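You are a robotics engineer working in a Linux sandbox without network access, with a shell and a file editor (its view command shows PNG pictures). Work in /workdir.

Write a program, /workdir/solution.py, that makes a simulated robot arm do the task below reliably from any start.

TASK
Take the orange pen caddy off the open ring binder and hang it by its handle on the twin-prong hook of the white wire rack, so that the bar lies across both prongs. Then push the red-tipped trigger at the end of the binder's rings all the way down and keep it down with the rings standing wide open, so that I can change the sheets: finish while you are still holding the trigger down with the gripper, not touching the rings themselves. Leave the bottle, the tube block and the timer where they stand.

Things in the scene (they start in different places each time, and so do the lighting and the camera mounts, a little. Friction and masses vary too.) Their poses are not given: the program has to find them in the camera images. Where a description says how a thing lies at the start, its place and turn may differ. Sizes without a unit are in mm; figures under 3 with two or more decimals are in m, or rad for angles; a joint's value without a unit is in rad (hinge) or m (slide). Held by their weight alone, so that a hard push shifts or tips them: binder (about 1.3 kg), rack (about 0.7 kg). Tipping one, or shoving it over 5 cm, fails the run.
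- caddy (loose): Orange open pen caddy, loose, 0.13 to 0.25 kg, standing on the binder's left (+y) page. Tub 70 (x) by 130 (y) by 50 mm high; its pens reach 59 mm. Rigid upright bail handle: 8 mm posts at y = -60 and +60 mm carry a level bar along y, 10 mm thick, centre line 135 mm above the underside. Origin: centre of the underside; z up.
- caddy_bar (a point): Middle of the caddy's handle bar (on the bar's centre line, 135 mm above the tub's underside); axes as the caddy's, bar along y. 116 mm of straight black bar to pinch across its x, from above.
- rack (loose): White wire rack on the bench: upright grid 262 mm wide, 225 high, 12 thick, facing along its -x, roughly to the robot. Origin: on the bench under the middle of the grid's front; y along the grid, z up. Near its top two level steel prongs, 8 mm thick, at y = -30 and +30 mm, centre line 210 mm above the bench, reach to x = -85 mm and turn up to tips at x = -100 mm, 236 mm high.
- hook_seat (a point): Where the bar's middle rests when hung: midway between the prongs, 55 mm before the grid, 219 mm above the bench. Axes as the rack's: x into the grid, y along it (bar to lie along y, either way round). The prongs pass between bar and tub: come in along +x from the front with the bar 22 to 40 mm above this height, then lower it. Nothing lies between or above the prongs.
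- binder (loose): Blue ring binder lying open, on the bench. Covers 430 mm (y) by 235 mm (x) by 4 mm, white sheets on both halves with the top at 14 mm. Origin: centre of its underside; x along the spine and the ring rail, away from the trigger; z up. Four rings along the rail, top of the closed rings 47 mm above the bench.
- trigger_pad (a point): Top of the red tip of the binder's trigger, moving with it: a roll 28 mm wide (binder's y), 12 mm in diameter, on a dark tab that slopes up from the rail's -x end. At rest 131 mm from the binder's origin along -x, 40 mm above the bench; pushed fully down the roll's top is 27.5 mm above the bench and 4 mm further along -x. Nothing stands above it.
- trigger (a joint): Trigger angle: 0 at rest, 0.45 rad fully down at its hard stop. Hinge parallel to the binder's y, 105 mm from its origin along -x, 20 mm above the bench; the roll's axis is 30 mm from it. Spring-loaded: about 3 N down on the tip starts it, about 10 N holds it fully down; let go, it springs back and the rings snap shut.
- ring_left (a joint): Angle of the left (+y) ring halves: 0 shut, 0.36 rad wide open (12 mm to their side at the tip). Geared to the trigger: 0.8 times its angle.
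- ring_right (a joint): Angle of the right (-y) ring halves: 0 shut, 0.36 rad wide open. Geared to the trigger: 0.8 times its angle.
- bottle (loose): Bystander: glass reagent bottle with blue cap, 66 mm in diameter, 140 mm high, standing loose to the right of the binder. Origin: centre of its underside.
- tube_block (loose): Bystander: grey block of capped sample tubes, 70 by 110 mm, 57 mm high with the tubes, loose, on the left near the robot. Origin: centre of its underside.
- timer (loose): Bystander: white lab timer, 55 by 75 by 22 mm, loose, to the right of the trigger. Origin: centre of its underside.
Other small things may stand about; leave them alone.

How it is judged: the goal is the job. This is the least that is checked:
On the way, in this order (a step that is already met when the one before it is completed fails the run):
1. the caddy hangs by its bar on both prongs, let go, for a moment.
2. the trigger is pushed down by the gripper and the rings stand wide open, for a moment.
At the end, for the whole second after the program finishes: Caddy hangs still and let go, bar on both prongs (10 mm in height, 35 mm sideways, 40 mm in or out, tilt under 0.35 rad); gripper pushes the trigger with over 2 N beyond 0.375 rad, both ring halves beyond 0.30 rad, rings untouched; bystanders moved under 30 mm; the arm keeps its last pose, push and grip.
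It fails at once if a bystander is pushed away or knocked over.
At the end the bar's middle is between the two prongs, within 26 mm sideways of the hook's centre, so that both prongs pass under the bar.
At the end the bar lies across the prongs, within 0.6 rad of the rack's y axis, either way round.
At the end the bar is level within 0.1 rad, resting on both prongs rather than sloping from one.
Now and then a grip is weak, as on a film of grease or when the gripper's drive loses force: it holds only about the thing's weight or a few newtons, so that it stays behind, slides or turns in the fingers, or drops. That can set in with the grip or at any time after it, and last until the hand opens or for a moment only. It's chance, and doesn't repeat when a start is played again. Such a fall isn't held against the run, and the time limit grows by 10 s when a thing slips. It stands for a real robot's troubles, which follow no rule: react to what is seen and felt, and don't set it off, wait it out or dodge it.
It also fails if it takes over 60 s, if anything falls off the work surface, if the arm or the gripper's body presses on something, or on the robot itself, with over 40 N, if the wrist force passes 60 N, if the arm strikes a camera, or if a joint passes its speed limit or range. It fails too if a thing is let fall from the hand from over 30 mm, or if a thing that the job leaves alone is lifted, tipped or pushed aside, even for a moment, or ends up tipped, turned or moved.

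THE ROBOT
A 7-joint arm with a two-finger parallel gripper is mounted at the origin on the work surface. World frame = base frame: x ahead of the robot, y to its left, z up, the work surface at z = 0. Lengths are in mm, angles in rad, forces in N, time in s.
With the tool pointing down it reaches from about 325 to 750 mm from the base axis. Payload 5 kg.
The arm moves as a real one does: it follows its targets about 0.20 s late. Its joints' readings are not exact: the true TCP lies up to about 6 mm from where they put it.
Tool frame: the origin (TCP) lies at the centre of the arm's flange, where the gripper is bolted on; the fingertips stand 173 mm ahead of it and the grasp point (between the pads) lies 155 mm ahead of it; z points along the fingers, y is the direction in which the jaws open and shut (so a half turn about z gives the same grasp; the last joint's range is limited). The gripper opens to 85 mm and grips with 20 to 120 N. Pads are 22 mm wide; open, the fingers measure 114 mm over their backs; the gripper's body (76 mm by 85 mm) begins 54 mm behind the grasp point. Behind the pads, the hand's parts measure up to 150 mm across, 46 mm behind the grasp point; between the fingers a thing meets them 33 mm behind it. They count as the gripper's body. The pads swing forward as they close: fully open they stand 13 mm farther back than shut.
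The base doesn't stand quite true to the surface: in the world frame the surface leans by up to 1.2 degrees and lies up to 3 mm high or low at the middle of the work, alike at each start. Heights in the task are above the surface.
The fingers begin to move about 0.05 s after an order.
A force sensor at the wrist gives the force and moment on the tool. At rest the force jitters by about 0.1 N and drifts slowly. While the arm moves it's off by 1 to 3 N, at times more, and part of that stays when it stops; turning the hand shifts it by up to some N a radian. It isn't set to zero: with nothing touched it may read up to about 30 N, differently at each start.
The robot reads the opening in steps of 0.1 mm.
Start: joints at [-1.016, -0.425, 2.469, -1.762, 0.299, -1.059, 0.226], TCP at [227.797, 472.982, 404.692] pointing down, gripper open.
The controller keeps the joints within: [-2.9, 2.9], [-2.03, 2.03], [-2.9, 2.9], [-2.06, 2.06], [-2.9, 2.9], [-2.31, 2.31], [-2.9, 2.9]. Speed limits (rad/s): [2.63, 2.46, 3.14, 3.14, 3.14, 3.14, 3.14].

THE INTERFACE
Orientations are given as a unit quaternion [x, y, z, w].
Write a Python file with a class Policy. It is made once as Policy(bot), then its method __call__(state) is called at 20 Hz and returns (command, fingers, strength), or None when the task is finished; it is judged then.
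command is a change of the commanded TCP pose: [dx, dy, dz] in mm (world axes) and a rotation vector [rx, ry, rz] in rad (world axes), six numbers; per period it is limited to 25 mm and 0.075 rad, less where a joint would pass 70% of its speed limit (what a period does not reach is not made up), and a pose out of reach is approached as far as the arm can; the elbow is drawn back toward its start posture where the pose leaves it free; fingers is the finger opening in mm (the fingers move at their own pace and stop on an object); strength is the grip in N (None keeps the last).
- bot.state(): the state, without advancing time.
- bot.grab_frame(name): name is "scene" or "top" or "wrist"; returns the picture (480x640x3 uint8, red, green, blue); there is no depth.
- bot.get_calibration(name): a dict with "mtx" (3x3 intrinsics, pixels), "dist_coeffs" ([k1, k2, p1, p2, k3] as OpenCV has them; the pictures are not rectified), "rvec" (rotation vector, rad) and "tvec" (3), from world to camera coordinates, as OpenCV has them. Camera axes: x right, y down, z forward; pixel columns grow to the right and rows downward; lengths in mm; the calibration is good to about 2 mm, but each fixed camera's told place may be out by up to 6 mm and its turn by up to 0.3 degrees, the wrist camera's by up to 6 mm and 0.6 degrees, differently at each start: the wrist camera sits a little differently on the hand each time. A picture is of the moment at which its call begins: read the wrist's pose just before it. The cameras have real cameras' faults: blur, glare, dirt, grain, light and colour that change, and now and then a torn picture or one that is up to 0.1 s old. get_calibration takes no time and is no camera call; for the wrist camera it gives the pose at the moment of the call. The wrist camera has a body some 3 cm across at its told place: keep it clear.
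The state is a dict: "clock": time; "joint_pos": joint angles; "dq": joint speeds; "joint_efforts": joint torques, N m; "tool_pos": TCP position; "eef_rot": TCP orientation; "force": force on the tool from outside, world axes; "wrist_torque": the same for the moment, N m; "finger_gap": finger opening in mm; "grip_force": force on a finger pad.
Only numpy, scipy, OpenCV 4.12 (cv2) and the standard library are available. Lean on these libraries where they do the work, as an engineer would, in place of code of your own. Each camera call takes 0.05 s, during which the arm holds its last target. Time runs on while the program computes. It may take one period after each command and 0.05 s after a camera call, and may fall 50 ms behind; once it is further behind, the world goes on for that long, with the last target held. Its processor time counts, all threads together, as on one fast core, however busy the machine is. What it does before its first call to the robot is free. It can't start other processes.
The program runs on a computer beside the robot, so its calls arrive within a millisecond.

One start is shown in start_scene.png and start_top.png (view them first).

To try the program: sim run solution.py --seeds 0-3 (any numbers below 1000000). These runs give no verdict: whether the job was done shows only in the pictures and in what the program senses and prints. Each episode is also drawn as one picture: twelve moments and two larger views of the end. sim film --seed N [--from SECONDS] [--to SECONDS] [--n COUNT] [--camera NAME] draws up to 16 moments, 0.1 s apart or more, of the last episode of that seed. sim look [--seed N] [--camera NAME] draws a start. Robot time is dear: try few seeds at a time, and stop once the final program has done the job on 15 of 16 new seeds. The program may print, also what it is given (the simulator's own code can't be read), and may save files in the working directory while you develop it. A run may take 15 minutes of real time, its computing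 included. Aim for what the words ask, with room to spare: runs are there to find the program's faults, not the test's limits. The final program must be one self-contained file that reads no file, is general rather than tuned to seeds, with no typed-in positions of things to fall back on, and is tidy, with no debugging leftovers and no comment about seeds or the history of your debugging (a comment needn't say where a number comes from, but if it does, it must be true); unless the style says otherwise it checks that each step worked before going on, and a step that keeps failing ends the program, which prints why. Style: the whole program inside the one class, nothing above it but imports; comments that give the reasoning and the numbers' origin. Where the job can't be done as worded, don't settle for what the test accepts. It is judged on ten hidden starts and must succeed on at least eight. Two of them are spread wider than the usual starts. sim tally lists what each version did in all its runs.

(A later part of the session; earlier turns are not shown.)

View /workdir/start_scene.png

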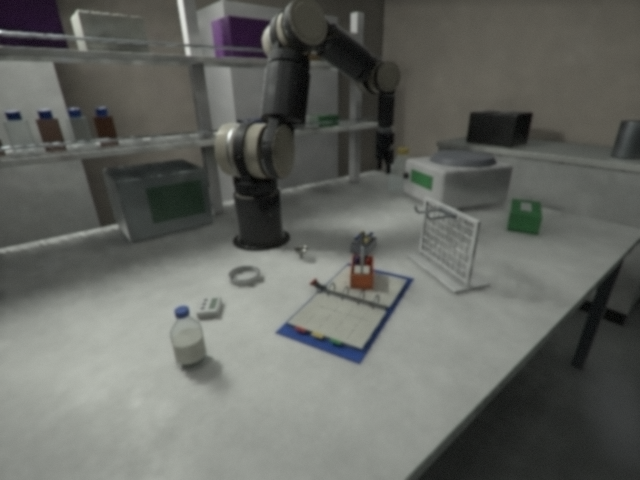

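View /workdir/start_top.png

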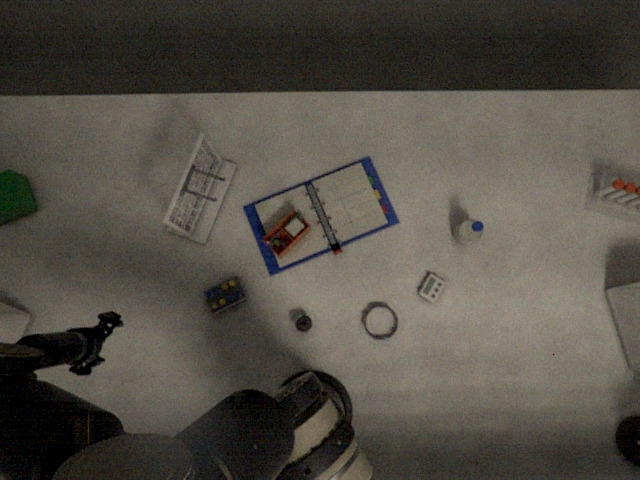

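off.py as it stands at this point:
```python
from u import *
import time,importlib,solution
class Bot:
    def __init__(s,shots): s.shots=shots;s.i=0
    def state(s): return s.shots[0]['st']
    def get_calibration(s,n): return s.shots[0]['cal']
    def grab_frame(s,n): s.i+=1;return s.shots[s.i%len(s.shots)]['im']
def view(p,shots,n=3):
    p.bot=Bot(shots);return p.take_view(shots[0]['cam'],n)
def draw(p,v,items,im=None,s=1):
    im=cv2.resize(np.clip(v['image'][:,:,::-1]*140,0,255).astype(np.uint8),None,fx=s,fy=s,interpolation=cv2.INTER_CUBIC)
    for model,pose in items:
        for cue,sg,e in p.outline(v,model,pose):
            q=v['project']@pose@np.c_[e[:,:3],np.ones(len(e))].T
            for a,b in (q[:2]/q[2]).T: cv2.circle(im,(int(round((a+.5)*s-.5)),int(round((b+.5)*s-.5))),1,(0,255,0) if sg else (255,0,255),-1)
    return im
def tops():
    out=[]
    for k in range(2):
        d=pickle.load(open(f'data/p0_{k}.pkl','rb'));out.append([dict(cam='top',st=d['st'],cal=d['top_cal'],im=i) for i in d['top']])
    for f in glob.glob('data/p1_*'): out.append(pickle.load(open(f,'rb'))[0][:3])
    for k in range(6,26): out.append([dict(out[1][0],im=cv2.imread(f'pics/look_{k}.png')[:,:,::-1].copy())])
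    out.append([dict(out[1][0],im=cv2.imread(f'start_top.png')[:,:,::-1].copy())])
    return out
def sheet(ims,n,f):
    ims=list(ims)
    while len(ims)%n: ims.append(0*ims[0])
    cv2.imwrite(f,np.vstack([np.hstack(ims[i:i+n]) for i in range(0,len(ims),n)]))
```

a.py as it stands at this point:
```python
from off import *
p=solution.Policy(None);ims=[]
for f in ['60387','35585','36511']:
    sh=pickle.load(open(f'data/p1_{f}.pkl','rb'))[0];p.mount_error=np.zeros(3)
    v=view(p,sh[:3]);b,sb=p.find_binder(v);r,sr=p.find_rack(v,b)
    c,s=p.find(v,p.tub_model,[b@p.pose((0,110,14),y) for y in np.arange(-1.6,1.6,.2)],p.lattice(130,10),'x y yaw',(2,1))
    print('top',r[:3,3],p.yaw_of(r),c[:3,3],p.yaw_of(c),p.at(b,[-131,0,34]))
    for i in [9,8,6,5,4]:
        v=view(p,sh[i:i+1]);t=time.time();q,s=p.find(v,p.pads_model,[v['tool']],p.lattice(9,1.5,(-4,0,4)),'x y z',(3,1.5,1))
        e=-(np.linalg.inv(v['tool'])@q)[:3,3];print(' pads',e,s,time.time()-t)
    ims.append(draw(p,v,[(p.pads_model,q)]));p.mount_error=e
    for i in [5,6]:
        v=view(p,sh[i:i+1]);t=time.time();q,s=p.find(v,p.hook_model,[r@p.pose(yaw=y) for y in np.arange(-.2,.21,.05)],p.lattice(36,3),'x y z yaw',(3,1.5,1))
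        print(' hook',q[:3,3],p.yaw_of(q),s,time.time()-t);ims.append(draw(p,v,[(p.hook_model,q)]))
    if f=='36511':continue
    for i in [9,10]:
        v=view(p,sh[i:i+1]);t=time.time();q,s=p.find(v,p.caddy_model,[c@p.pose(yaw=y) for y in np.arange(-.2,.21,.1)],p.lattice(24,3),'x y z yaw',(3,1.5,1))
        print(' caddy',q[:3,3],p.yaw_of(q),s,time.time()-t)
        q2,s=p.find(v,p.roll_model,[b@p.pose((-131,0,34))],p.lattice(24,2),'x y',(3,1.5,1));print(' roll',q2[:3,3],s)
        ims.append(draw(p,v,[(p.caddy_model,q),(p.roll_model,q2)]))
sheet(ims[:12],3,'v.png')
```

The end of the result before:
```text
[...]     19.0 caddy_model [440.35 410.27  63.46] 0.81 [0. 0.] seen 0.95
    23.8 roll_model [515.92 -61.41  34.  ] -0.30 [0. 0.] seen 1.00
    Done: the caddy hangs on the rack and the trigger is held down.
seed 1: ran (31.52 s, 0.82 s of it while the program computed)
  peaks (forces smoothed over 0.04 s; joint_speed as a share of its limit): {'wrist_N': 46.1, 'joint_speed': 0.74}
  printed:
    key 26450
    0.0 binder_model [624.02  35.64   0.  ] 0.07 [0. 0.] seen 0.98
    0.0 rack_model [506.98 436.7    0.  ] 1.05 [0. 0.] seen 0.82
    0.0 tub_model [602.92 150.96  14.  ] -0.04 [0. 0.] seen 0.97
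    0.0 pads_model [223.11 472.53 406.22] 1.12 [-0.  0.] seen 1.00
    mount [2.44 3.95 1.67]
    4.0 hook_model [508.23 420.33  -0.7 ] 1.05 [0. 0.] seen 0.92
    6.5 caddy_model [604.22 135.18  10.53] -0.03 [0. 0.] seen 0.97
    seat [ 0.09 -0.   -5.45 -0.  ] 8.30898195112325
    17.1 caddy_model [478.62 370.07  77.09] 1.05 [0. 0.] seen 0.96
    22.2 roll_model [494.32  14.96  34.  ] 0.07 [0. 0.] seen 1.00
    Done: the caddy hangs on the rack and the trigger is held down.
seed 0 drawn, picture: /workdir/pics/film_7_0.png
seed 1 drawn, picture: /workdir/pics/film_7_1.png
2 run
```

```bash
cd /workdir; cat > show.py <<'E'
from off import *
import sys
def fitims(k):
    sh,log,fits=pickle.load(open(f'data/r_{k}.pkl','rb'));p=solution.Policy(None);ims=[]
    groups=[]
    for i,s in enumerate(sh):
        if groups and sh[i-1]['cam']==s['cam'] and s['st']['clock']-sh[i-1]['st']['clock']<.07: groups[-1].append(i)
        else: groups.append([i])
    for g in groups:
        p.mount_error=sh[g[-1]]['mount'];v=view(p,[sh[i] for i in g],len(g))
        im=draw(p,v,[(getattr(p,m),q) for j,m,q,_ in fits if j in g]);cv2.putText(im,f"{k} {g[0]} t={sh[g[0]]['tag']}",(5,15),0,.5,(0,255,255));ims.append(im)
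    return ims
if __name__=='__main__': sheet(fitims(sys.argv[1]),3,sys.argv[2])
E
python3 show.py 48286 v1.png; cat > a.py <<'E'
from off import *
for k in (48286,26450):
    sh,log,fits=pickle.load(open(f'data/r_{k}.pkl','rb'))
    for i,l in enumerate(log):
        if (l['holding'] and i%3==0) or (i>len(log)-130 and (i%3==0 or len(log)-50<i<len(log)-30)): print('%.2f'%l['clock'],l['tool_pos'],l['target'][:3]-l['tool_pos'],l['force']-log[0]['force'],'%.1f %.0f'%(l['finger_gap'],l['grip_force']))
E
python3 a.py
```

View /workdir/v1.png

View /workdir/pics/film_7_0.png

```text
9.41 [699.87  14.45 294.91] [-0.23 -0.    7.32] [0.75 1.79 7.49] 7.8 78
9.56 [699.17  14.31 296.33] [ 0.47  0.14 25.25] [-1.36 -0.23 -2.8 ] 7.8 78
9.71 [699.28  14.53 308.8 ] [ 0.37 -0.08 38.41] [-1.55  0.06 -3.11] 7.8 78
9.86 [699.87  14.08 332.97] [-0.22  0.37 40.79] [-1.73 -0.11 -2.24] 7.8 78
10.01 [700.01  14.76 360.09] [-0.36 -0.31 35.7 ] [-1.8   0.78 -2.81] 7.8 78
10.16 [700.    14.95 384.84] [-1.57  0.64 23.1 ] [-1.53  0.63 -2.37] 7.8 78
10.31 [699.54  14.62 402.13] [-7.2   6.66  6.73] [-1.09 -0.3  -1.14] 7.8 78
10.46 [696.05  15.83 406.76] [-14.41  15.45   2.1 ] [-0.65 -0.11 -2.22] 7.8 78
10.61 [687.77  24.03 406.73] [-20.85  21.02   2.13] [-0.75 -0.67 -2.09] 7.8 78
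10.76 [675.6   36.41 408.05] [-26.84  25.61   0.81] [-1.75 -0.62 -1.31] 7.8 78
10.91 [659.69  51.29 408.88] [-31.92  30.36  -0.02] [-0.58 -0.62 -2.22] 7.8 78
11.06 [640.58  69.26 409.28] [-36.07  34.12  -0.42] [-1.11 -0.01 -1.77] 7.8 78
11.21 [618.82  89.78 409.58] [-39.22  36.89  -0.71] [-1.96  0.45 -2.5 ] 7.8 78
11.36 [594.99 112.21 409.79] [-41.39  38.76  -0.93] [-2.   -0.92 -1.99] 7.8 78
11.51 [569.7  135.97 409.93] [-42.58  39.76  -1.07] [-1.89 -0.37 -3.01] 7.8 78
11.66 [543.56 160.47 410.04] [-42.83  39.94  -1.18] [-2.07 -0.96 -1.52] 7.8 78
11.81 [517.11 185.27 410.09] [-42.09  39.16  -1.23] [-2.94 -0.94 -1.79] 7.8 78
11.96 [490.98 209.74 410.1 ] [-40.38  37.52  -1.24] [-1.9  -0.85 -2.53] 7.8 78
12.11 [465.73 233.35 410.09] [-37.7   35.01  -1.23] [-2.53 -0.77 -1.85] 7.8 78
12.26 [441.95 255.57 410.04] [-34.02  31.58  -1.18] [-3.19  0.09 -2.22] 7.8 78
12.41 [420.25 275.78 409.97] [-29.4   27.34  -1.11] [-3.54 -0.4  -2.4 ] 7.8 78
12.56 [401.25 293.4  409.89] [-23.85  22.29  -1.03] [-3.31 -0.17 -2.17] 7.8 78
12.71 [385.61 308.04 409.76] [-17.44  16.28  -0.9 ] [-3.37 -1.51 -1.73] 7.8 78
12.86 [374.12 318.88 409.23] [-10.38   9.58  -0.37] [-3.61 -1.36 -2.16] 7.8 78
13.01 [367.05 325.48 408.83] [-3.61  3.27  0.03] [-3.1  -1.47 -1.87] 7.8 78
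13.16 [364.32 327.97 408.83] [-0.88  0.78  0.03] [-3.16 -1.3  -1.95] 7.8 78
13.31 [363.99 328.25 408.88] [-0.55  0.49 -0.02] [-3.26 -1.62 -2.12] 7.8 78
13.61 [363.69 328.62 409.  ] [ 4.91  5.55 -0.14] [-3.32 -1.35 -1.99] 7.8 78
13.76 [364.87 331.53 410.11] [16.8  16.38 -1.25] [-3.64 -1.75 -2.22] 7.8 78
13.91 [373.46 341.39 411.62] [25.54 24.72 -2.76] [-3.88 -2.17 -1.66] 7.8 78
14.06 [388.32 356.37 410.31] [28.61 28.58 -1.45] [-3.68 -0.85 -1.82] 7.8 78
14.21 [405.9  374.41 408.65] [25.93 26.19  0.21] [-2.94 -1.2  -1.98] 7.8 78
14.36 [422.83 391.34 407.12] [17.2  17.88 -1.17] [-3.11 -1.32 -2.05] 7.8 78
14.51 [435.46 403.44 404.68] [ 5.19  6.43 -9.81] [-2.88 -0.96 -1.09] 7.8 78
14.66 [439.99 407.72 397.93] [  0.66   2.15 -14.15] [-3.3  -1.97 -2.68] 7.8 78
14.81 [440.25 409.8  391.4 ] [  0.4    0.07 -10.54] [-3.06 -1.09 -1.28] 7.8 78
14.96 [440.44 409.7  384.66] [ 0.21  0.17 -3.8 ] [-3.49 -1.25 -1.96] 7.8 78
15.11 [440.87 409.62 381.64] [-0.22  0.25 -0.78] [-3.4  -1.39 -1.86] 7.8 78
15.26 [440.72 409.88 381.44] [-0.07 -0.01 -0.58] [-3.5  -1.53 -1.84] 7.8 78
15.41 [440.69 409.91 381.61] [-0.03 -0.04 -1.15] [-3.36 -1.65 -1.82] 7.8 78
15.56 [440.72 409.86 381.17] [-0.07  0.01 -1.91] [-3.38 -1.88 -1.93] 7.8 78
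15.71 [440.71 409.87 380.08] [-0.06  0.   -2.02] [-2.74 -1.23 -1.74] 7.8 78
15.86 [440.71 409.85 378.85] [-0.06  0.02 -1.98] [-3.36 -1.26 -2.04] 7.8 78
16.01 [440.72 409.85 377.7 ] [-0.07  0.02 -2.04] [-3.39 -1.06 -1.77] 7.8 78
16.16 [440.72 409.85 376.55] [-0.07  0.02 -2.09] [-3.31 -1.21 -2.04] 7.8 78
16.31 [440.72 409.86 375.34] [-0.06  0.01 -2.08] [-3.44 -1.57 -1.8 ] 7.8 78
16.46 [440.72 409.86 374.13] [-0.07  0.01 -2.07] [-3.25 -1.49 -1.88] 7.8 78
16.61 [440.72 409.86 372.94] [-0.07  0.02 -2.07] [-3.08 -1.22 -2.14] 7.8 78
16.76 [440.72 409.86 371.74] [-0.07  0.02 -2.08] [-3.39 -1.09 -2.15] 7.8 78
16.91 [440.72 409.86 370.54] [-0.06  0.01 -2.08] [-2.94 -1.61 -1.96] 7.8 78
17.06 [440.72 409.86 369.33] [-0.06  0.02 -2.07] [-3.06 -1.46 -1.68] 7.8 78
17.21 [440.72 409.86 368.14] [-0.06  0.01 -2.08] [-3.21 -1.37 -2.05] 7.8 78
17.36 [440.72 409.85 366.94] [-0.07  0.02 -2.08] [-3.35 -1.69 -2.05] 7.8 78
24.71 [502.36 -59.59 264.9 ] [ 11.65  -1.22 -12.72] [ 2.11 -3.15 -0.06] 0.0 0
24.86 [510.76 -62.   257.53] [  3.25   1.19 -19.71] [ 2.74 -2.86  0.12] 0.0 0
25.01 [513.27 -60.6  246.36] [  0.74  -0.21 -18.52] [ 2.12 -3.3   0.09] 0.0 0
25.16 [513.96 -59.93 234.23] [ 0.05 -0.88 -7.23] [ 2.19 -3.1  -0.06] 0.0 0
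25.31 [514.11 -60.7  227.92] [-0.1  -0.11 -0.92] [ 2.33 -2.59  0.11] 0.0 0
25.46 [514.29 -60.68 227.41] [-0.29 -0.13 -0.41] [ 2.22 -2.75 -0.06] 0.0 0
25.76 [514.29 -60.48 227.69] [-0.28 -0.33 -0.69] [ 2.31 -2.76  0.55] 0.0 0
25.91 [514.09 -60.9  227.05] [-0.09  0.09 -0.85] [ 2.26 -2.84  0.16] 0.0 0
26.06 [514.04 -60.76 226.58] [-0.03 -0.05 -1.58] [ 2.26 -2.94  0.55] 0.0 0
26.21 [514.13 -60.76 225.98] [-0.12 -0.05 -2.18] [ 2.24 -3.15 -0.  ] 0.0 0
26.36 [514.09 -60.86 224.75] [-0.08  0.05 -2.15] [ 2.22 -3.18 -0.07] 0.0 0
26.51 [514.04 -60.87 223.39] [-0.03  0.06 -1.99] [ 2.15 -2.96  0.17] 0.0 0
26.66 [514.05 -60.85 222.22] [-0.05  0.04 -2.02] [ 2.11 -2.76  0.07] 0.0 0
26.81 [514.08 -60.83 221.1 ] [-0.07  0.02 -2.1 ] [ 2.26 -3.16 -0.02] 0.0 0
26.96 [514.08 -60.83 219.89] [-0.07  0.02 -2.09] [ 2.14 -2.96  0.03] 0.0 0
27.11 [514.07 -60.84 218.67] [-0.06  0.03 -2.07] [ 2.66 -2.75 -0.18] 0.0 0
27.26 [514.07 -60.83 217.47] [-0.06  0.02 -2.07] [ 2.62 -2.66 -0.13] 0.0 0
27.41 [514.07 -60.83 216.28] [-0.06  0.02 -2.08] [ 2.5  -2.84  0.14] 0.0 0
27.56 [513.96 -60.82 215.1 ] [ 0.05  0.01 -2.1 ] [-0.61 -1.49  5.62] -0.0 3
27.71 [513.78 -60.79 213.89] [ 0.23 -0.02 -2.09] [-2.22 -1.32  7.05] -0.0 3
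27.86 [513.78 -60.8  212.71] [ 0.23 -0.01 -2.11] [-2.3  -1.41  7.23] -0.0 4
28.01 [513.78 -60.81 211.51] [ 0.23  0.   -2.11] [-2.43 -1.44  7.68] -0.0 4
28.16 [513.78 -60.81 210.31] [ 0.23  0.   -2.11] [-2.21 -1.31  7.9 ] -0.0 4
28.31 [513.77 -60.82 209.12] [ 0.23  0.01 -2.12] [-2.44 -1.34  8.32] -0.0 4
28.46 [513.78 -60.82 207.93] [ 0.23  0.01 -2.13] [-2.4  -1.29  8.45] -0.0 4
28.61 [513.77 -60.82 206.73] [ 0.24  0.01 -2.13] [-2.26 -1.34  8.69] -0.0 4
28.76 [513.77 -60.82 205.54] [ 0.24  0.01 -2.14] [-2.38 -1.    9.38] -0.0 5
28.81 [513.77 -60.82 205.14] [ 0.24  0.01 -2.14] [-2.52 -0.97  9.44] -0.0 5
28.86 [513.77 -60.82 204.74] [ 0.24  0.01 -2.14] [-2.71 -1.01  9.4 ] -0.0 5
28.91 [513.77 -60.82 204.34] [ 0.24  0.01 -2.14] [-2.72 -1.17  9.74] -0.0 5
28.96 [513.77 -60.83 203.95] [ 0.24  0.02 -2.15] [-2.66 -1.2   9.84] -0.0 5
29.01 [513.77 -60.83 203.55] [ 0.24  0.02 -2.15] [-2.56 -1.23 10.02] -0.0 5
29.06 [513.77 -60.83 203.15] [ 0.24  0.02 -2.15] [-2.75 -1.15 10.02] -0.0 5
29.11 [513.77 -60.82 202.75] [ 0.24  0.02 -2.15] [-2.77 -1.45 10.17] -0.0 5
29.16 [513.77 -60.83 202.36] [ 0.24  0.02 -2.16] [-3.21 -1.33 14.95] -0.0 7
29.21 [513.78 -60.85 202.04] [ 0.23  0.04 -1.84] [-4.82 -0.21 25.35] -0.0 13
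29.26 [513.79 -60.89 201.78] [ 0.22  0.08 -1.58] [-6.56  1.17 34.23] -0.0 17
29.31 [513.8  -60.92 201.56] [ 0.21  0.11 -1.36] [-8.28  1.84 42.12] -0.0 21
29.36 [513.82 -60.94 201.4 ] [ 0.19  0.13 -1.2 ] [-9.4   2.26 47.8 ] -0.0 24
29.41 [513.82 -60.97 201.3 ] [ 0.19  0.16 -1.1 ] [-10.11   2.77  51.27] -0.0 26
29.46 [513.82 -60.99 201.26] [ 0.19  0.18 -1.06] [-10.62   3.02  52.62] -0.0 26
29.51 [513.82 -60.98 201.25] [ 0.19  0.17 -1.05] [-10.91   2.81  52.82] -0.0 27
29.56 [513.82 -60.98 201.25] [ 0.19  0.17 -1.05] [-11.04   2.56  52.69] -0.0 26
29.61 [513.81 -60.98 201.25] [ 0.2   0.17 -1.05] [-10.97   2.4   52.59] -0.0 26
29.66 [513.81 -60.98 201.25] [ 0.2   0.17 -1.05] [-11.02   2.23  52.69] -0.0 26
29.71 [513.81 -60.98 201.25] [ 0.2   0.17 -1.05] [-11.04   2.32  52.95] -0.0 27
29.81 [513.82 -60.97 201.24] [ 0.19  0.16 -1.04] [-11.11   2.48  53.27] -0.0 27
29.96 [513.82 -60.98 201.24] [ 0.19  0.17 -1.04] [-11.1    2.4   53.27] -0.0 27
30.11 [513.82 -60.97 201.24] [ 0.19  0.16 -1.04] [-11.11   2.24  53.16] -0.0 27
30.26 [513.82 -60.97 201.24] [ 0.19  0.16 -1.04] [-11.11   2.45  53.22] -0.0 27
30.41 [513.82 -60.97 201.24] [ 0.18  0.16 -1.04] [-11.09   2.28  53.12] -0.0 27
30.56 [513.83 -60.97 201.24] [ 0.18  0.16 -1.04] [-11.16   2.27  53.2 ] -0.0 27
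30.71 [513.83 -60.97 201.23] [ 0.18  0.16 -1.03] [-11.04   2.3   53.07] -0.0 27
30.86 [513.83 -60.97 201.24] [ 0.18  0.16 -1.04] [-11.03   2.3   53.16] -0.0 27
31.01 [513.83 -60.97 201.23] [ 0.18  0.16 -1.03] [-10.96   2.29  53.13] -0.0 27
31.16 [513.84 -60.97 201.23] [ 0.17  0.16 -1.03] [-10.99   2.36  53.11] -0.0 27
8.93 [604.25 135.19 298.8 ] [-0.04 -0.01  3.1 ] [-2.53  1.95 11.16] 7.7 78
9.07 [604.26 135.01 299.2 ] [-0.05  0.17 17.96] [ 1.02  0.82 -2.57] 7.7 78
9.22 [603.74 134.1  306.64] [ 0.48  1.07 33.5 ] [ 1.11  0.94 -3.09] 7.7 78
9.38 [604.42 134.42 326.78] [-0.2   0.75 38.91] [ 0.26  0.11 -2.87] 7.7 78
9.53 [604.51 135.28 352.2 ] [-0.29 -0.11 36.46] [ 0.2   1.05 -2.65] 7.7 78
9.68 [604.52 135.31 376.93] [-0.93  0.34 27.  ] [ 1.02  0.82 -2.56] 7.7 78
9.82 [604.32 135.18 396.6 ] [-9.49  7.14 10.7 ] [ 1.34  0.86 -1.49] 7.7 78
9.97 [600.64 137.23 404.9 ] [-22.98  18.18   2.4 ] [ 1.53  0.7  -2.07] 7.7 78
10.12 [587.69 146.62 405.07] [-33.21  26.46   2.22] [ 1.61  0.36 -1.97] 7.7 78
10.28 [568.1  162.51 406.23] [-40.41  30.98   1.07] [ 1.51  0.02 -1.81] 7.7 78
10.43 [543.65 181.49 407.37] [-43.95  33.33  -0.08] [ 1.03  1.17 -1.84] 7.7 78
10.57 [516.42 202.58 407.99] [-43.51  32.66  -0.7 ] [ 1.17  1.82 -2.96] 7.7 78
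10.72 [488.84 223.79 408.4 ] [-39.12  29.12  -1.1 ] [ 0.65  2.06 -2.68] 7.7 78
10.88 [463.36 243.22 408.68] [-30.81  22.76  -1.39] [ 0.34  2.47 -2.18] 7.7 78
11.03 [442.39 259.15 408.8 ] [-18.59  13.51  -1.5 ] [-0.31  2.53 -2.15] 7.7 78
11.18 [428.85 269.48 408.62] [-5.68  3.66 -1.32] [-0.07  3.12 -1.91] 7.7 78
11.32 [424.2  272.72 407.61] [-1.03  0.42 -0.32] [ 0.37  3.32 -2.39] 7.7 78
11.47 [424.36 272.09 407.01] [-1.19  1.05  0.29] [ 1.04  2.36 -2.34] 7.7 78
11.78 [423.43 273.07 407.09] [3.49 6.55 0.2 ] [ 0.63  2.9  -2.57] 7.7 78
11.93 [424.63 275.65 408.23] [11.77 20.39 -0.93] [ 0.58  2.02 -2.11] 7.7 78
12.07 [430.76 287.7  409.86] [18.21 30.11 -2.57] [ 0.85  2.79 -2.68] 7.7 78
12.22 [441.27 306.14 408.47] [20.72 34.18 -1.18] [-0.04  3.1  -1.47] 7.7 78
12.38 [453.92 327.87 406.93] [18.88 31.16  0.36] [ 0.38  2.46 -2.51] 7.7 78
12.53 [466.05 348.38 405.56] [12.7  20.95 -1.18] [ 0.49  3.08 -1.89] 7.7 78
12.68 [475.05 363.23 403.16] [ 4.15  6.88 -9.86] [ 0.91  3.55 -1.28] 7.7 78
12.82 [478.24 368.46 396.49] [  0.97   1.65 -14.29] [ 0.77  2.46 -2.33] 7.7 78
12.97 [478.81 370.11 389.76] [  0.39   0.   -10.47] [ 0.89  2.81 -1.8 ] 7.7 78
13.12 [479.18 369.75 382.96] [ 0.03  0.37 -3.66] [ 0.65  3.01 -2.28] 7.7 78
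13.28 [479.73 369.43 380.02] [-0.52  0.68 -0.73] [ 0.82  2.99 -2.32] 7.7 78
13.43 [479.43 369.92 379.9 ] [-0.23  0.2  -0.6 ] [ 0.8   2.81 -2.19] 7.7 78
13.57 [479.26 370.13 380.05] [-0.06 -0.02 -1.15] [ 0.69  2.96 -1.99] 7.7 78
13.72 [479.28 370.09 379.58] [-0.07  0.02 -1.89] [ 0.66  3.02 -2.33] 7.7 78
13.88 [479.27 370.09 378.5 ] [-0.07  0.02 -2.01] [ 0.8   2.98 -2.41] 7.7 78
14.03 [479.27 370.09 377.29] [-0.07  0.03 -1.99] [ 0.64  2.78 -2.46] 7.7 78
14.18 [479.28 370.09 376.14] [-0.07  0.02 -2.04] [ 0.74  2.96 -2.04] 7.7 78
14.32 [479.28 370.09 374.98] [-0.07  0.02 -2.08] [ 0.44  2.91 -2.26] 7.7 78
14.47 [479.27 370.09 373.77] [-0.07  0.02 -2.08] [ 0.32  2.98 -2.45] 7.7 78
14.62 [479.27 370.09 372.57] [-0.07  0.02 -2.07] [ 0.67  3.07 -2.4 ] 7.7 78
14.78 [479.27 370.09 371.37] [-0.07  0.02 -2.07] [ 0.72  2.84 -2.43] 7.7 78
14.93 [479.27 370.1  370.18] [-0.07  0.02 -2.08] [ 0.38  2.94 -2.17] 7.7 78
15.07 [479.27 370.09 368.97] [-0.07  0.02 -2.08] [ 0.71  2.69 -2.27] 7.7 78
15.22 [479.27 370.1  367.77] [-0.07  0.01 -2.08] [ 0.56  2.69 -2.5 ] 7.7 78
15.38 [479.27 370.1  366.57] [-0.07  0.02 -2.08] [ 0.81  2.5  -2.37] 7.7 78
23.62 [491.91  15.43 234.61] [ 0.41 -0.6  -7.61] [-1.91 -0.42 -0.1 ] 0.0 0
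23.77 [492.1   14.85 230.63] [ 0.22 -0.02 -3.63] [-1.83 -0.16 -0.06] 0.0 0
23.93 [492.33  14.79 231.19] [-0.    0.04 -4.19] [-1.75 -0.11  0.  ] 0.0 0
24.07 [492.49  15.07 231.05] [-0.17 -0.24 -4.05] [-1.99 -0.15  0.16] 0.0 0
24.23 [492.16  14.98 227.58] [ 0.16 -0.15 -0.58] [-2.03  0.11  0.03] 0.0 0
24.38 [492.    14.66 226.22] [0.33 0.17 0.78] [-1.93  0.02  0.07] 0.0 0
24.68 [492.28  15.3  227.2 ] [ 0.04 -0.47 -0.2 ] [-1.69  0.22  0.09] 0.0 0
24.82 [492.12  14.46 226.38] [ 0.2   0.37 -0.18] [-1.86 -0.01 -0.  ] 0.0 0
24.98 [492.01  14.6  225.74] [ 0.31  0.23 -0.74] [-1.7  -0.29 -0.21] 0.0 0
25.12 [492.19  15.03 225.47] [ 0.13 -0.21 -1.67] [-1.56  0.04  0.28] 0.0 0
25.27 [492.18  15.   224.28] [ 0.14 -0.17 -1.68] [-1.65  0.12  0.35] 0.0 0
25.43 [492.1   14.82 222.79] [ 0.22  0.   -1.39] [-2.02 -0.05  0.25] 0.0 0
25.57 [492.11  14.81 221.6 ] [ 0.22  0.01 -1.4 ] [-1.81  0.03  0.15] 0.0 0
25.73 [492.14  14.87 220.51] [ 0.19 -0.04 -1.51] [-1.48 -0.06  0.13] 0.0 0
25.88 [492.14  14.87 219.32] [ 0.18 -0.04 -1.52] [-1.61  0.26  0.19] 0.0 0
26.02 [492.13  14.85 218.07] [ 0.19 -0.02 -1.47] [-1.62 -0.22  0.06] 0.0 0
26.18 [492.13  14.85 216.87] [ 0.2  -0.02 -1.47] [-1.91 -0.02 -0.12] 0.0 0
26.32 [492.13  14.86 215.69] [ 0.19 -0.03 -1.49] [-1.48  0.01  0.07] 0.0 0
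26.48 [491.92  14.8  214.59] [ 0.4   0.03 -1.59] [-6.49  0.28  6.61] -0.0 3
26.62 [491.79  14.74 213.41] [ 0.53  0.09 -1.61] [-7.16 -0.23  7.54] -0.0 4
26.77 [491.79  14.72 212.22] [ 0.53  0.11 -1.62] [-7.29 -0.51  8.14] -0.0 4
26.93 [491.79  14.7  211.02] [ 0.54  0.12 -1.62] [-7.27 -0.42  8.45] -0.0 4
27.07 [491.78  14.7  209.83] [ 0.54  0.13 -1.63] [-7.28 -0.32  8.53] -0.0 4
27.23 [491.78  14.69 208.64] [ 0.55  0.13 -1.64] [-7.43 -0.57  8.54] -0.0 4
27.38 [491.77  14.68 207.44] [ 0.55  0.14 -1.64] [-7.65 -0.29  8.92] -0.0 4
27.52 [491.77  14.69 206.25] [ 0.55  0.14 -1.65] [-7.85 -0.61  9.28] -0.0 5
27.68 [491.76  14.71 205.06] [ 0.56  0.11 -1.66] [-7.57 -0.81  9.81] -0.0 5
27.73 [491.76  14.73 204.66] [ 0.56  0.1  -1.66] [-7.66 -0.56  9.91] -0.0 5
27.77 [491.76  14.74 204.26] [ 0.57  0.09 -1.66] [-7.78 -0.68 10.14] -0.0 5
27.82 [491.75  14.76 203.87] [ 0.57  0.07 -1.67] [-7.87 -0.69 10.23] -0.0 5
27.88 [491.75  14.78 203.47] [ 0.57  0.05 -1.67] [-7.77 -0.71  9.9 ] -0.0 5
27.93 [491.75  14.8  203.07] [ 0.57  0.03 -1.67] [-7.82 -0.8  10.18] -0.0 5
27.98 [491.75  14.83 202.67] [ 0.57 -0.   -1.67] [-7.82 -0.86 10.33] -0.0 5
28.02 [491.74  14.85 202.28] [ 0.58 -0.03 -1.68] [-7.65 -0.97 10.4 ] -0.0 5
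28.07 [491.73  14.85 201.94] [ 0.59 -0.03 -1.34] [-8.18 -0.75 20.28] -0.0 10
28.12 [491.72  14.83 201.7 ] [ 0.61 -0.01 -1.1 ] [-9.21  0.14 28.23] -0.0 14
28.18 [491.71  14.82 201.52] [ 0.62  0.01 -0.92] [-10.29   0.69  34.33] -0.0 17
28.23 [491.69  14.8  201.38] [ 0.63  0.02 -0.78] [-10.84   1.25  38.99] -0.0 20
28.27 [491.69  14.79 201.29] [ 0.64  0.04 -0.69] [-11.44   1.38  41.91] -0.0 21
28.32 [491.68  14.78 201.25] [ 0.64  0.04 -0.65] [-11.76   1.53  43.36] -0.0 22
28.38 [491.68  14.77 201.24] [ 0.64  0.05 -0.64] [-12.04   1.49  43.79] -0.0 22
28.43 [491.68  14.77 201.23] [ 0.64  0.06 -0.63] [-12.35   1.28  44.05] -0.0 22
28.48 [491.67  14.76 201.23] [ 0.65  0.06 -0.63] [-12.25   1.29  44.17] -0.0 22
28.52 [491.67  14.76 201.23] [ 0.65  0.07 -0.63] [-12.4    1.3   44.29] -0.0 22
28.57 [491.67  14.75 201.22] [ 0.65  0.07 -0.62] [-12.38   1.25  44.4 ] -0.0 22
28.73 [491.67  14.74 201.21] [ 0.65  0.09 -0.61] [-12.63   1.42  44.58] -0.0 22
28.88 [491.67  14.73 201.21] [ 0.65  0.09 -0.61] [-12.58   1.5   44.67] -0.0 22
29.02 [491.67  14.73 201.2 ] [ 0.65  0.1  -0.6 ] [-12.55   1.6   44.74] -0.0 22
29.18 [491.67  14.73 201.2 ] [ 0.65  0.1  -0.6 ] [-12.68   1.49  44.8 ] -0.0 22
29.32 [491.67  14.73 201.2 ] [ 0.65  0.1  -0.6 ] [-12.62   1.35  44.57] -0.0 22
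29.48 [491.67  14.74 201.2 ] [ 0.65  0.09 -0.6 ] [-12.69   1.35  44.65] -0.0 22
29.62 [491.67  14.75 201.19] [ 0.65  0.08 -0.59] [-12.62   1.16  44.6 ] -0.0 22
29.77 [491.67  14.76 201.19] [ 0.66  0.06 -0.59] [-12.75   1.03  44.61] -0.0 22
29.93 [491.66  14.78 201.19] [ 0.66  0.05 -0.59] [-12.68   0.74  44.54] -0.0 22
30.07 [491.66  14.8  201.19] [ 0.66  0.03 -0.59] [-12.57   0.51  44.58] -0.0 22
```

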